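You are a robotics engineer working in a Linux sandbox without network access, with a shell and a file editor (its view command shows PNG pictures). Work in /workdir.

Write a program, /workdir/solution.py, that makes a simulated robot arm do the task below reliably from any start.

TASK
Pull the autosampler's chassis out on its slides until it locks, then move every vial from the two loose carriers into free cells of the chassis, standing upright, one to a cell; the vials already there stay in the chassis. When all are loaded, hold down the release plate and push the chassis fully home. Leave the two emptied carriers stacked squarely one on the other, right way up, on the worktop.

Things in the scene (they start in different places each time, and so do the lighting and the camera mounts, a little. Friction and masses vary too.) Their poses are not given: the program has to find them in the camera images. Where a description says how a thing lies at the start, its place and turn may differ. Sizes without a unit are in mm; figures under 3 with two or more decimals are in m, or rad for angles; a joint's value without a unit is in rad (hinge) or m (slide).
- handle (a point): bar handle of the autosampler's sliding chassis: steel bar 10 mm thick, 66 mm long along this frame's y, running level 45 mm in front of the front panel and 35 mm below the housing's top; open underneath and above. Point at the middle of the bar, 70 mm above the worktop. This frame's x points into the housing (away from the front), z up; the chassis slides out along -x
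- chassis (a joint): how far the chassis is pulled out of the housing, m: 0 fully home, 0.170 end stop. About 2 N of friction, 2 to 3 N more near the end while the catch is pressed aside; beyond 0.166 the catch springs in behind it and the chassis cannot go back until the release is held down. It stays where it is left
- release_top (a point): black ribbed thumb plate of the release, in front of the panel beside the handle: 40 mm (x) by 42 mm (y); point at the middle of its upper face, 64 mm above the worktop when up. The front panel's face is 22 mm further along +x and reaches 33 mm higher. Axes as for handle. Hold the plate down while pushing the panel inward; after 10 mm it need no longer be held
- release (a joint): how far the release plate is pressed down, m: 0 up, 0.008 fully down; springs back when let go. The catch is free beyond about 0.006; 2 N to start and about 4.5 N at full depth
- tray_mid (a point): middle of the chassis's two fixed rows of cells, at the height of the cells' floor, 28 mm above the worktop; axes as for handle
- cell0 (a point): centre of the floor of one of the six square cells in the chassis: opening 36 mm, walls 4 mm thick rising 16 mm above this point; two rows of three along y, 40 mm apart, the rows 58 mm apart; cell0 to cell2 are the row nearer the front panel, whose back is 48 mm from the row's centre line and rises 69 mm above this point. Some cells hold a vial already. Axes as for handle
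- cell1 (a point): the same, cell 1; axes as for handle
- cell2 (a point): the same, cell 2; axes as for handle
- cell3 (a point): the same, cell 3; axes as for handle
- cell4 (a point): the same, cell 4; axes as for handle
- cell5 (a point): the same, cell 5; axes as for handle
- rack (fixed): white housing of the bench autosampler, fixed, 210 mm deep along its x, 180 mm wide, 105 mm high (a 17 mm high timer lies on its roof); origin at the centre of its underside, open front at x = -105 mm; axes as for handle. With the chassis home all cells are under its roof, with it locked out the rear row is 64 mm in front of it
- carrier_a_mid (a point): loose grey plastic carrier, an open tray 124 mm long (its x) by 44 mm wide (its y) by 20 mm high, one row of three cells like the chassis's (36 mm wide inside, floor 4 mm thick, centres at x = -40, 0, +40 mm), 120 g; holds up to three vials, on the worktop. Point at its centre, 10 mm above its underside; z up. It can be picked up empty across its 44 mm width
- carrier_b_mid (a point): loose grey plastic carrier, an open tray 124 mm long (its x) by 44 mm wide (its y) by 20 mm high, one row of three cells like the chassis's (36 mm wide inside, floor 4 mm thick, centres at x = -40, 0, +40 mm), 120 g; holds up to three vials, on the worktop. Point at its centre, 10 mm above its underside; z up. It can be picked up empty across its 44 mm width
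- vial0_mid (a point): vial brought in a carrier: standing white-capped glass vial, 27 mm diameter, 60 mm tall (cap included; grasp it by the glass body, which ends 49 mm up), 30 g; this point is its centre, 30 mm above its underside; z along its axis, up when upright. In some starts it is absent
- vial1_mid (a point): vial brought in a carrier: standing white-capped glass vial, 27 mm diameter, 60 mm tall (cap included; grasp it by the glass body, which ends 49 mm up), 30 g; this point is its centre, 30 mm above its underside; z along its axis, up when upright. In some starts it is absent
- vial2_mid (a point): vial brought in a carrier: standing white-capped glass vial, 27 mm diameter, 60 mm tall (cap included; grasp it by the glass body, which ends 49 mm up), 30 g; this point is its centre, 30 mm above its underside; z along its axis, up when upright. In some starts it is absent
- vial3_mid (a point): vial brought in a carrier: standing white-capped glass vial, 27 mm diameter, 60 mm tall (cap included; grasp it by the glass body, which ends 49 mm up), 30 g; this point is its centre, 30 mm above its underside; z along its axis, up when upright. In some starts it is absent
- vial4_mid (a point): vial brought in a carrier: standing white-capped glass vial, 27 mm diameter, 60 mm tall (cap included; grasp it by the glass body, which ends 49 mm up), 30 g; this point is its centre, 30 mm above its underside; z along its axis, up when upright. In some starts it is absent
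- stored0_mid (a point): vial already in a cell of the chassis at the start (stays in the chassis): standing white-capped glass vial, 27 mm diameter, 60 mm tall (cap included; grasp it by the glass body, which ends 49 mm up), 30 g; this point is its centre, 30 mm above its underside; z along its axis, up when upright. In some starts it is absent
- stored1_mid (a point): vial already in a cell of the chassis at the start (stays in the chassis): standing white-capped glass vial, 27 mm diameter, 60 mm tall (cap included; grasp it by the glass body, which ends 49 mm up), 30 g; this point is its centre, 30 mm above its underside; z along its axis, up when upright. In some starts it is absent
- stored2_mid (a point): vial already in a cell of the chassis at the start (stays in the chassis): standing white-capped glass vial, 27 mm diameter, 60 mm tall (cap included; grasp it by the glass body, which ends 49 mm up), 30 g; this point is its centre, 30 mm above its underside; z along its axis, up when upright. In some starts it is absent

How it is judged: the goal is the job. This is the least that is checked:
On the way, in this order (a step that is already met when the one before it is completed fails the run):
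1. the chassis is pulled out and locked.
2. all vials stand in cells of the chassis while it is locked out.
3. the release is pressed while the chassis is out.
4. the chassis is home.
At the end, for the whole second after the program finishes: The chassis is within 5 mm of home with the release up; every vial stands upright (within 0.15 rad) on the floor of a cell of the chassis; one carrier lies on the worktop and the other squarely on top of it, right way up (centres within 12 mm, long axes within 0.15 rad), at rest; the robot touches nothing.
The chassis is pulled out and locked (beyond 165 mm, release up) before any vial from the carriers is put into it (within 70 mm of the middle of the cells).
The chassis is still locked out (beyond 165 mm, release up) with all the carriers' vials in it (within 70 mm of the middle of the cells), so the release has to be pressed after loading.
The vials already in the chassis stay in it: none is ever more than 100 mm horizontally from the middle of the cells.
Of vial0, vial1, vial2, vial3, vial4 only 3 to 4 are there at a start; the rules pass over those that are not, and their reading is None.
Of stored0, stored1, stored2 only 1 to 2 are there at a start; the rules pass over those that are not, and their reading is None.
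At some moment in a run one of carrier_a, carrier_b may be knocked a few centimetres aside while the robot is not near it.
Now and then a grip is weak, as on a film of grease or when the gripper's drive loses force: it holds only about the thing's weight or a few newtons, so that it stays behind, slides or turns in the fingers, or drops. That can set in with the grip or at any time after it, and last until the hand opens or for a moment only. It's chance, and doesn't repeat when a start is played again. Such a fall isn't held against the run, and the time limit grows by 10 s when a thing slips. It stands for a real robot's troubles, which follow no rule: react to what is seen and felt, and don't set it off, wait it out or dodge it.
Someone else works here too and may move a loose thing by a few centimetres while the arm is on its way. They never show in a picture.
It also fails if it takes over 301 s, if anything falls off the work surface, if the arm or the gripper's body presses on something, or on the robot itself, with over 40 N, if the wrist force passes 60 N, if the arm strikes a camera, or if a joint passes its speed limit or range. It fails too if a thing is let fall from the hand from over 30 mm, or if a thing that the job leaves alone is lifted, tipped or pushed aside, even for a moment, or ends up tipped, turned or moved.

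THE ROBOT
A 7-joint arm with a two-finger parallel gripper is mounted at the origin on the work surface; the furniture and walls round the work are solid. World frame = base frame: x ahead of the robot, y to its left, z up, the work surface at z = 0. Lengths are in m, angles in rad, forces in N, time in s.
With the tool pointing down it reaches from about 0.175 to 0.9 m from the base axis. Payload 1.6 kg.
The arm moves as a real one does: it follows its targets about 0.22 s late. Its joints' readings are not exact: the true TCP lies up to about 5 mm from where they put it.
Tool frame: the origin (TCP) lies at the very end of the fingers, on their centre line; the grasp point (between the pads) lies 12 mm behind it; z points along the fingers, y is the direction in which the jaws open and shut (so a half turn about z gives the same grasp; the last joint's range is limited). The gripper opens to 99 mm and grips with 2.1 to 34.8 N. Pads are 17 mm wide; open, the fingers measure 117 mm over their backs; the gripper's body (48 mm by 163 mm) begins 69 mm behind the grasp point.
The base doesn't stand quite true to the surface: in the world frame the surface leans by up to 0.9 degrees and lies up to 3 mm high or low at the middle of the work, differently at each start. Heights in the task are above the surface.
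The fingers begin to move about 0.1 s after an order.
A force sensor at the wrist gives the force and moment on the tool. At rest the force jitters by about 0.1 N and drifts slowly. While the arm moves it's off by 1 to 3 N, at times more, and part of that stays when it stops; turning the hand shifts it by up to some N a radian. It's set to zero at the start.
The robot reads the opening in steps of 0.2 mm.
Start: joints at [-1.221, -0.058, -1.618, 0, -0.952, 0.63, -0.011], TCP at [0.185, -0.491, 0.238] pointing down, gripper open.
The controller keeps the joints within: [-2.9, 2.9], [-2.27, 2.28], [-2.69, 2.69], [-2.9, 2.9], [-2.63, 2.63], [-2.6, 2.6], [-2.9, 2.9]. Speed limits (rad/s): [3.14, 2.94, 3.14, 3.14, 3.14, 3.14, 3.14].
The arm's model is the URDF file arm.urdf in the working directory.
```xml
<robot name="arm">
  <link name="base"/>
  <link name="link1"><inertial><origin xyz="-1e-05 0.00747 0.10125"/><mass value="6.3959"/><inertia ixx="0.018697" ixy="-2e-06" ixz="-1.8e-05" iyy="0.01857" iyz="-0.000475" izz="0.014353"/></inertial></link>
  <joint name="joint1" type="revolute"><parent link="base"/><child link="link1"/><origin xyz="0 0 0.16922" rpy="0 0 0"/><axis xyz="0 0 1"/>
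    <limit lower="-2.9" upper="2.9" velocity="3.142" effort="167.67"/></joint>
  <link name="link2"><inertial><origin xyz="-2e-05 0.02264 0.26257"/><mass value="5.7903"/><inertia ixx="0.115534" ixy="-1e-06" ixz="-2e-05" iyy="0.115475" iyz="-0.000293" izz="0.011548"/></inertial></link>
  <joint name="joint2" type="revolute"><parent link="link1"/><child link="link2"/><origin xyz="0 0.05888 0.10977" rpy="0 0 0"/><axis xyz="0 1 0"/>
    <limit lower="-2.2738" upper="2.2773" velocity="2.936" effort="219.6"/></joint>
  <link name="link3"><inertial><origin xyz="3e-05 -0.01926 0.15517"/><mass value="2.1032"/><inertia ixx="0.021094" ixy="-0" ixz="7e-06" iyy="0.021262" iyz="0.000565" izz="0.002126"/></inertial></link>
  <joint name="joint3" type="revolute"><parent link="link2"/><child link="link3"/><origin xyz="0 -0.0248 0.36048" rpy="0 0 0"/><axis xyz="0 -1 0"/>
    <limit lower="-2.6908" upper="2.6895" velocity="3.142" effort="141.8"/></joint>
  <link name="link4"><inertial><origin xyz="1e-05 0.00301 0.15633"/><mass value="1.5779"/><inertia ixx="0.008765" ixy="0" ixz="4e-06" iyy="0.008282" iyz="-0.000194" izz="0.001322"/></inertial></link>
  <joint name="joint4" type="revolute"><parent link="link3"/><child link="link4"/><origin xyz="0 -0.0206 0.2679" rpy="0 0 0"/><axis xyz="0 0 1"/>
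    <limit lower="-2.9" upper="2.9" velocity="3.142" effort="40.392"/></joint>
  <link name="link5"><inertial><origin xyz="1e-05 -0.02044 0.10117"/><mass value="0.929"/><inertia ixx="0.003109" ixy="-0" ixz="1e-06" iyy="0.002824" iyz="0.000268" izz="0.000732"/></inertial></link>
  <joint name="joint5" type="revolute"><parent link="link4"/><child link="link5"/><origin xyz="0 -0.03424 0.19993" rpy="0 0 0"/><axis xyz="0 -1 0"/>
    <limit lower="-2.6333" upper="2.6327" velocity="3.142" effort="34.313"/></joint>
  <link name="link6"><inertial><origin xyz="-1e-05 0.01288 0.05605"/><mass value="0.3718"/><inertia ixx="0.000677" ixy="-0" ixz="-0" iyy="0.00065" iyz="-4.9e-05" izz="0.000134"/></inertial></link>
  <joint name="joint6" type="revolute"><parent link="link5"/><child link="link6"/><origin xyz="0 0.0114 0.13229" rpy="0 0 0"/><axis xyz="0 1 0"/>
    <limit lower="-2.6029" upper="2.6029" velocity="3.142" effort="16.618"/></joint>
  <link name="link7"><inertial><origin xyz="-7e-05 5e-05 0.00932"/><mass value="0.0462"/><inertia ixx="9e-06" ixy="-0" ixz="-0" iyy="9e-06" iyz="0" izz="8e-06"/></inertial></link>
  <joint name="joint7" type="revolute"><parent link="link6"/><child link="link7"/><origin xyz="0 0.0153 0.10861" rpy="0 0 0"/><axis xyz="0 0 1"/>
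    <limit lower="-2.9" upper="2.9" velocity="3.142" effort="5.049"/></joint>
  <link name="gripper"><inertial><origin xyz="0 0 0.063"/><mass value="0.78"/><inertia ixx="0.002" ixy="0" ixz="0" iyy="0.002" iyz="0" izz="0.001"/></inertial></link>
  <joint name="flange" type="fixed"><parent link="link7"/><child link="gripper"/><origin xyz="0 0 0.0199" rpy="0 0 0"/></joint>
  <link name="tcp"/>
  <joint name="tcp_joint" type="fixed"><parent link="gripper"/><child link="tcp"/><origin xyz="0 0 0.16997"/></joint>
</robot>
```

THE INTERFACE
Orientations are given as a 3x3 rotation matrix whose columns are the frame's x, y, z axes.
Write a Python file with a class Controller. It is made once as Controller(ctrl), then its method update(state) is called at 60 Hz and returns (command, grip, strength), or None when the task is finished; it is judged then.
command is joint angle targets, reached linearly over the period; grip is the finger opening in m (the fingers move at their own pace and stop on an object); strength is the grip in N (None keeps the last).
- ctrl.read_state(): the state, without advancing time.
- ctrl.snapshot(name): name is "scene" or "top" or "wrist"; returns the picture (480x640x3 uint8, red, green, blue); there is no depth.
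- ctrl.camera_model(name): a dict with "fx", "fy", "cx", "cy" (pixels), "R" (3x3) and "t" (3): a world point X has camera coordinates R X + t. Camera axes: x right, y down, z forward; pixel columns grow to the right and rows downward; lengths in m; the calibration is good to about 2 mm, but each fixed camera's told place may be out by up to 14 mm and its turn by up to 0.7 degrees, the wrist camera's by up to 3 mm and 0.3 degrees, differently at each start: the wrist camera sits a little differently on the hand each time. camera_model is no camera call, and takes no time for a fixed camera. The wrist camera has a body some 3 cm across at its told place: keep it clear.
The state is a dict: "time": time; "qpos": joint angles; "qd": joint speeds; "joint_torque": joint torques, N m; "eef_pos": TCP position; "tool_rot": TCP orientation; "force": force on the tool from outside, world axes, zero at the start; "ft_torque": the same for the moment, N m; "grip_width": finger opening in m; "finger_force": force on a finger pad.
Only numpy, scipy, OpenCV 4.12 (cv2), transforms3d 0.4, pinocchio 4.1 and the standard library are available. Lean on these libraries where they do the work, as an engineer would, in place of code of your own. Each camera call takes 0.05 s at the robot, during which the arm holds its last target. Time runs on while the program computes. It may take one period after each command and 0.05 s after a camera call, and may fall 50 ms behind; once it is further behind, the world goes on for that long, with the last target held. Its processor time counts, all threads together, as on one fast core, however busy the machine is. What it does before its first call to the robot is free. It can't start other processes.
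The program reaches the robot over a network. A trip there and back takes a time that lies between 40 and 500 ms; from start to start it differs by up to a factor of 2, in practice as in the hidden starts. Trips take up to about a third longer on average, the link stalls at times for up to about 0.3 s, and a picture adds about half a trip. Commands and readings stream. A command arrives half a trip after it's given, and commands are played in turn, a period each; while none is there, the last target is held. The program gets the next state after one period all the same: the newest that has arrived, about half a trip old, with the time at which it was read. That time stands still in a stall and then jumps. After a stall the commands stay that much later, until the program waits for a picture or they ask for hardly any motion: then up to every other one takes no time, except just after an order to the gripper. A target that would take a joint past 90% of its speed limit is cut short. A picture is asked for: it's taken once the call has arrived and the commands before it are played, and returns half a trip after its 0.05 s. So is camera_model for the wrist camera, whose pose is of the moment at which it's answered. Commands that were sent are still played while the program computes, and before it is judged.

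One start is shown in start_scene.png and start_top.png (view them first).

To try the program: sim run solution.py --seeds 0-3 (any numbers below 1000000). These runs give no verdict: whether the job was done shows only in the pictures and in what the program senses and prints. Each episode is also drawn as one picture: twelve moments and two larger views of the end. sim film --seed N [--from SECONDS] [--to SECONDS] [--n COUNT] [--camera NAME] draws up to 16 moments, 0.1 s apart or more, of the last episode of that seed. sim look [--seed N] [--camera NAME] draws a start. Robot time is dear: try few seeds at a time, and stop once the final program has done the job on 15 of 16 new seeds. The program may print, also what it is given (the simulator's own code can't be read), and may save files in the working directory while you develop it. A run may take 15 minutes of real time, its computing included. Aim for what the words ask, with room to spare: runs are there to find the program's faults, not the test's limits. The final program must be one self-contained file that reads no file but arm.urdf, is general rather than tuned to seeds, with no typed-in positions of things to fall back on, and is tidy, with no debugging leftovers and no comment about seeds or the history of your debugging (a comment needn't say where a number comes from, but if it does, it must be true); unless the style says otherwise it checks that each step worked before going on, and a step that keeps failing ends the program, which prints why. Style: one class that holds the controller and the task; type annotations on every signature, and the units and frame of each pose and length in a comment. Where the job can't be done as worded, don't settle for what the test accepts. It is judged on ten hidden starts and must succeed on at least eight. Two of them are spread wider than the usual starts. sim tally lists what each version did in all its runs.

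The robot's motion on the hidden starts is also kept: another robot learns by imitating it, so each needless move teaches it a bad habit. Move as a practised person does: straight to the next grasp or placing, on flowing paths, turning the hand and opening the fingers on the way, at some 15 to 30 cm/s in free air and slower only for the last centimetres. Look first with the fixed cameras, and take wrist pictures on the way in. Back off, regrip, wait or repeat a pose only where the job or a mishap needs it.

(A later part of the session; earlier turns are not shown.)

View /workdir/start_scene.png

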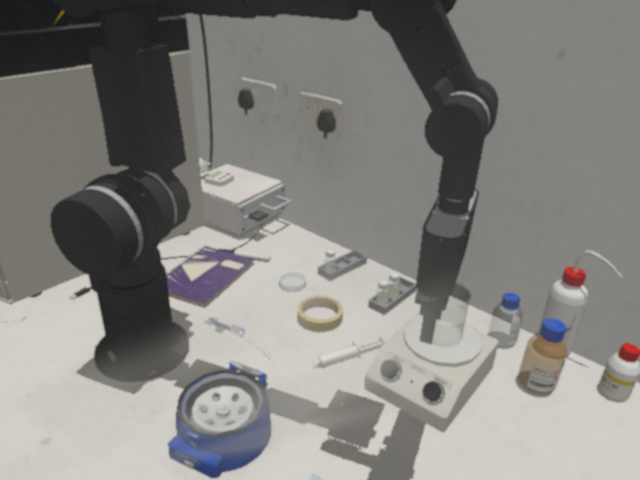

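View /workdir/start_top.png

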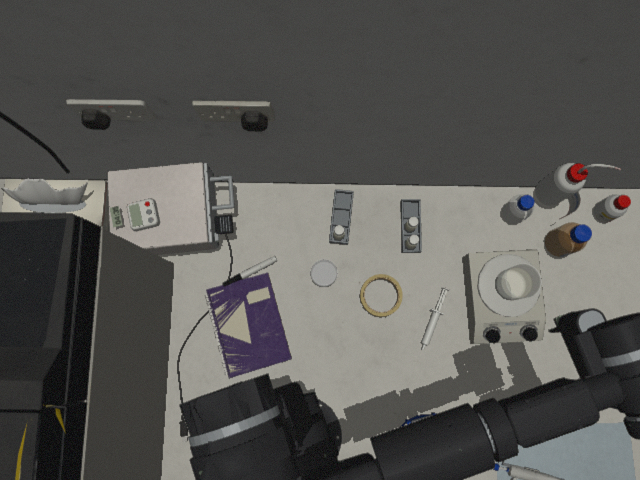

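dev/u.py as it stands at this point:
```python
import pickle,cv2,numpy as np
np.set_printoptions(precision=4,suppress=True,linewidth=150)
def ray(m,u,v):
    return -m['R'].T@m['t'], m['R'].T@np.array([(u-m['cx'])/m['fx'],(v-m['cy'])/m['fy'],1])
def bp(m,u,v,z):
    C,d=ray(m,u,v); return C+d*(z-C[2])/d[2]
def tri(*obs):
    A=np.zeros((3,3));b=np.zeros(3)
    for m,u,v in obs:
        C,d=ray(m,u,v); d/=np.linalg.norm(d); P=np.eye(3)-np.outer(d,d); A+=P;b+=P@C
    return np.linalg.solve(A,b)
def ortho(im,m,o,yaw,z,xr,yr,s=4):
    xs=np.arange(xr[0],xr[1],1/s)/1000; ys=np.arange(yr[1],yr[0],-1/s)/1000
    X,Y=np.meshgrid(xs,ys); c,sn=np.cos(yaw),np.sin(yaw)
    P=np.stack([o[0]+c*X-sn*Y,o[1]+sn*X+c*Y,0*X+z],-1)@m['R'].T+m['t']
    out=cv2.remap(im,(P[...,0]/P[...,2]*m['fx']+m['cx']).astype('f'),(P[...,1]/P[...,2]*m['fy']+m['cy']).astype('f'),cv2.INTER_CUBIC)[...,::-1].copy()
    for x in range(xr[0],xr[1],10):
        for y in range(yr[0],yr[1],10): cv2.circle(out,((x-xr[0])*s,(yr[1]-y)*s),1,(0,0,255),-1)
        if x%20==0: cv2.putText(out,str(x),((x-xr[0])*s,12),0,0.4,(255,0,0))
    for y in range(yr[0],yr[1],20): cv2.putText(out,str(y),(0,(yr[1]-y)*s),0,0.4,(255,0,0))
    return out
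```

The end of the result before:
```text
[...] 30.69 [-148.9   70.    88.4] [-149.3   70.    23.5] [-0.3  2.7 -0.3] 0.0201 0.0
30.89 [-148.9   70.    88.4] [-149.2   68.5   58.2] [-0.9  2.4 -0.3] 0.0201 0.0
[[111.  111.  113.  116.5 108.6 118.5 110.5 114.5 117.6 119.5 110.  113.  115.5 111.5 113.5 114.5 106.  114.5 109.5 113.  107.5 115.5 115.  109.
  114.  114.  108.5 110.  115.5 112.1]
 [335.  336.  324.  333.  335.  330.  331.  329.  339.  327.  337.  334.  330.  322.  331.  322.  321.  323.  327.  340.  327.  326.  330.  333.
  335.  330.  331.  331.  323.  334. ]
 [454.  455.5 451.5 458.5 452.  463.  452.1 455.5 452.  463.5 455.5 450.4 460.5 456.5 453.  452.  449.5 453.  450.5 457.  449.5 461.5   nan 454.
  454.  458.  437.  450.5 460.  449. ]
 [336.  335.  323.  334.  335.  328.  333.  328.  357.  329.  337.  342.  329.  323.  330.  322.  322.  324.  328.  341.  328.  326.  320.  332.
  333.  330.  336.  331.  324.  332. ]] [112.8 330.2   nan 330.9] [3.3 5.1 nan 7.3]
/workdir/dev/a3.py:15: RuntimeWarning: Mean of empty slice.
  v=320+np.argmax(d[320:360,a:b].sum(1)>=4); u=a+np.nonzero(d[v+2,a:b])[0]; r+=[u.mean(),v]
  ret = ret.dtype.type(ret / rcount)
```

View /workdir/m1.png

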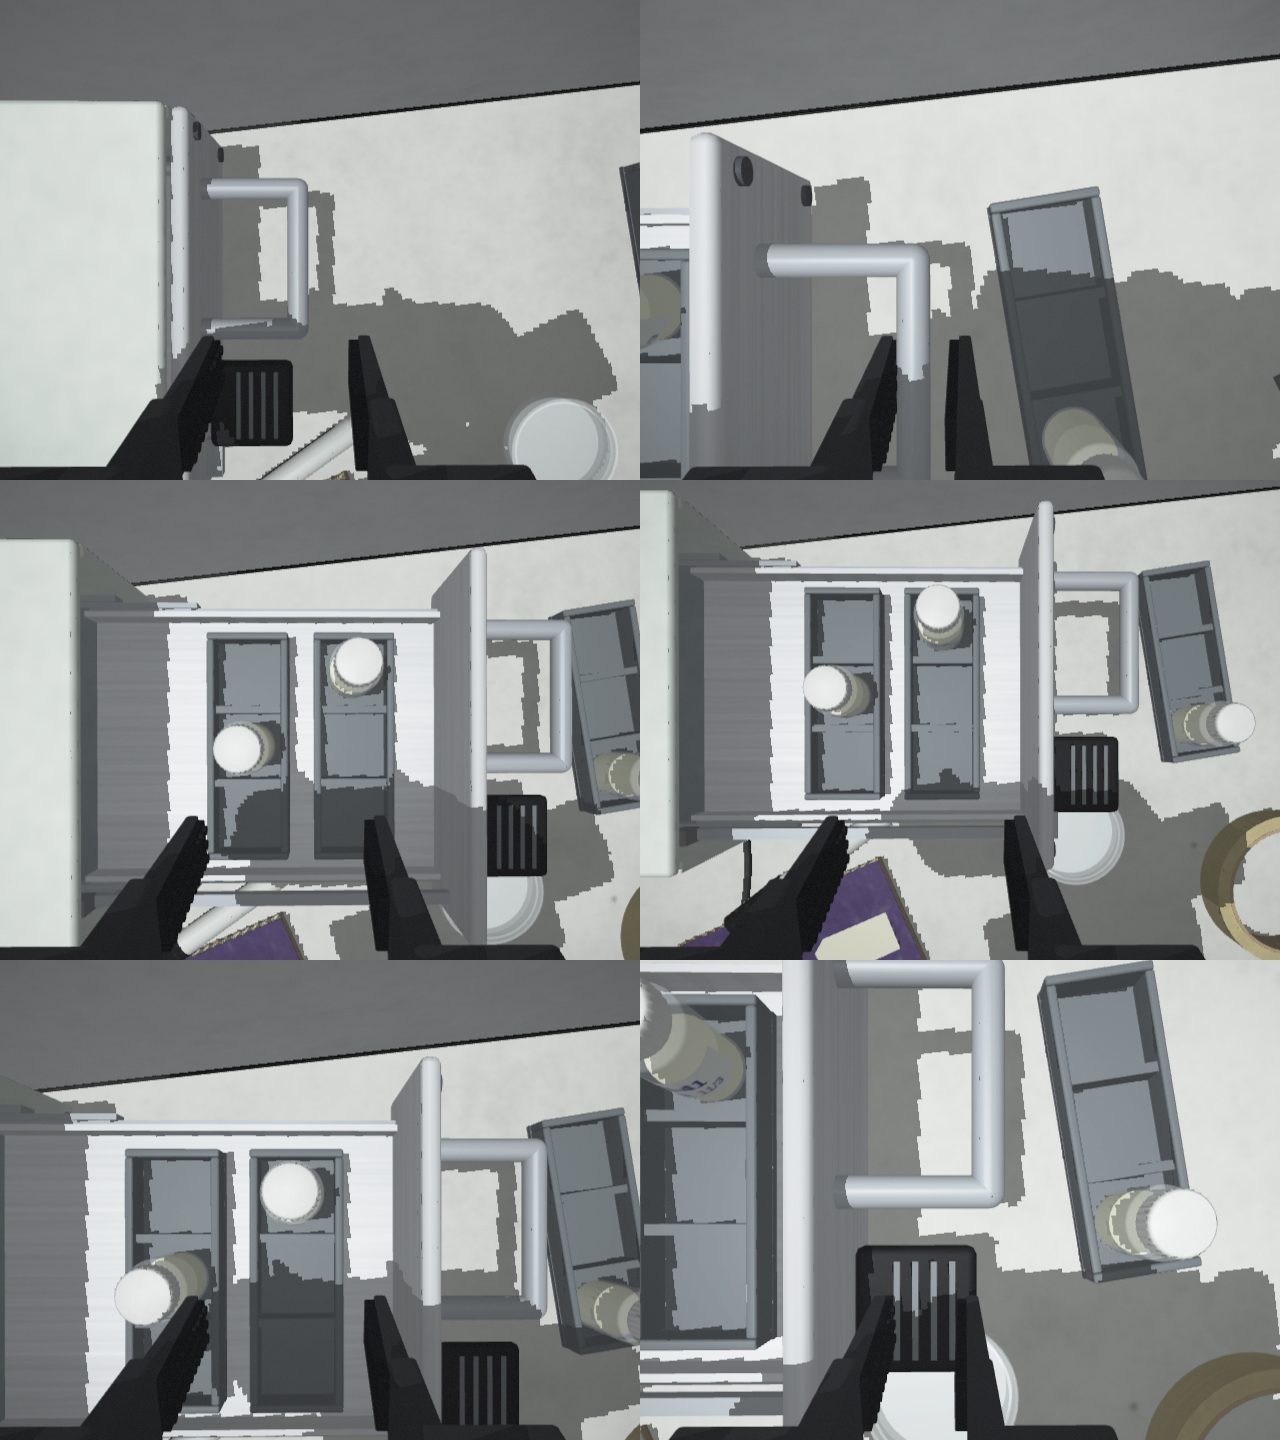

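```bash
cd /workdir; mkdir -p data/wl data/tl; mv pics/look_*.png data/wl/; for s in $(seq 100 159); do sim look --seed $s --camera top >/dev/null; done; mv pics/look_*.png data/tl/; cat > dev/a6.py <<'E'
from u import *
import glob
l,p=pickle.load(open('data/e2.pkl','rb'));l,p1=pickle.load(open('data/e1.pkl','rb'))
P={x[0]:x for x in p+p1}
rows=[]
for k in ('c1','b','h0'):
    im=P[k][1]; L=np.log(cv2.GaussianBlur(im.astype('f'),(0,0),1.0)+8)
    ch=np.clip((L[...,2]-L[...,0])*600+128,0,255).astype('uint8')
    g=L.mean(2); gx=cv2.Sobel(g,5,1,0)/8; gy=cv2.Sobel(g,5,0,1)/8
    e=cv2.Canny((gx*4000).astype('int16'),(gy*4000).astype('int16'),40,80,L2gradient=True)
    rows.append(np.hstack([ch,e]))
cv2.imwrite('m1.png',np.vstack(rows))
rows=[]
for f in sorted(glob.glob('data/tl/*'))[:8]:
    im=cv2.imread(f)[130:330,90:490,::-1]; L=np.log(cv2.GaussianBlur(im.astype('f'),(0,0),0.7)+8)
    ch=np.clip((L[...,2]-L[...,0])*600+128,0,255).astype('uint8')
    g=L.mean(2); gx=cv2.Sobel(g,5,1,0)/8; gy=cv2.Sobel(g,5,0,1)/8
    e=cv2.Canny((gx*4000).astype('int16'),(gy*4000).astype('int16'),40,80,L2gradient=True)
    rows.append(np.hstack([im[...,::-1],cv2.cvtColor(np.hstack([ch,e]),8)]))
cv2.imwrite('m2.png',np.vstack(rows))
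# finger corners
for x in p1:
    if x[0] in('w0','w','a','h'):
        d=(cv2.GaussianBlur(x[1],(0,0),.7).max(2)<55).astype('uint8'); d[:320]=0
        print(x[0],x[3]['grip_width'])
        for c in cv2.findContours(d,cv2.RETR_EXTERNAL,cv2.CHAIN_APPROX_NONE)[0]:
            if cv2.contourArea(c)>2000: print('  ',cv2.approxPolyDP(c,1.5,True)[:,0].tolist())
E
python dev/a6.py
```

View /workdir/m1.png

View /workdir/m2.png

```text
w0 0.099066
   [[125, 341], [120, 341], [116, 337], [109, 338], [64, 382], [58, 384], [47, 398], [24, 401], [0, 423], [0, 479], [61, 479], [64, 471], [70, 471], [132, 380], [129, 371], [130, 363], [127, 358], [128, 348]]
   [[443, 341], [440, 380], [474, 467], [478, 470], [486, 470], [488, 473], [487, 479], [639, 479], [639, 465], [568, 465], [520, 401], [504, 397], [462, 337], [453, 336], [451, 340]]
a 0.049951
   [[365, 341], [364, 386], [375, 467], [377, 470], [386, 470], [388, 472], [388, 479], [565, 479], [565, 476], [571, 473], [562, 468], [558, 469], [553, 464], [530, 464], [527, 461], [496, 383], [490, 380], [490, 389], [497, 402], [505, 429], [509, 434], [519, 463], [517, 465], [443, 466], [439, 461], [416, 402], [409, 398], [405, 392], [384, 337], [375, 337], [374, 340]]
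   [[203, 341], [199, 341], [196, 337], [188, 337], [145, 398], [142, 400], [132, 400], [128, 403], [80, 467], [0, 468], [0, 479], [161, 479], [161, 473], [164, 470], [170, 470], [176, 460], [176, 455], [185, 439], [185, 433], [189, 428], [189, 423], [192, 421], [196, 406], [208, 381], [208, 375], [205, 372], [207, 361], [204, 358], [206, 347]]
h 0.030096
   [[334, 341], [333, 399], [336, 470], [346, 470], [348, 472], [348, 479], [505, 479], [500, 468], [496, 466], [390, 466], [374, 406], [367, 396], [352, 337], [344, 337], [342, 340]]
   [[280, 370], [275, 366], [240, 366], [239, 361], [236, 359], [238, 346], [235, 344], [235, 341], [229, 340], [227, 337], [220, 337], [184, 398], [172, 402], [131, 468], [13, 468], [2, 479], [202, 479], [202, 473], [211, 469], [218, 453], [273, 453], [279, 447]]
w 0.099066
   [[125, 341], [120, 341], [118, 337], [109, 338], [46, 399], [27, 399], [0, 424], [0, 479], [61, 479], [64, 471], [72, 469], [131, 382], [130, 362], [127, 356], [128, 347]]
   [[442, 341], [440, 382], [476, 469], [485, 469], [488, 473], [488, 479], [639, 479], [639, 465], [568, 465], [520, 401], [503, 396], [461, 336], [452, 336], [451, 339]]
w 0.030096
   [[235, 342], [227, 337], [218, 338], [185, 397], [181, 400], [172, 401], [132, 467], [45, 467], [40, 450], [28, 428], [24, 431], [34, 455], [35, 466], [12, 468], [1, 479], [202, 479], [202, 472], [210, 470], [216, 460], [216, 453], [219, 450], [219, 443], [222, 440], [222, 433], [225, 430], [225, 424], [239, 382], [239, 374], [236, 371], [239, 365], [236, 359], [238, 348]]
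   [[334, 340], [333, 386], [313, 383], [309, 388], [304, 406], [319, 418], [335, 423], [336, 469], [346, 469], [348, 471], [348, 479], [505, 479], [501, 469], [496, 466], [412, 466], [409, 461], [391, 450], [386, 451], [372, 401], [366, 394], [353, 339], [351, 336], [345, 336], [342, 340]]
```

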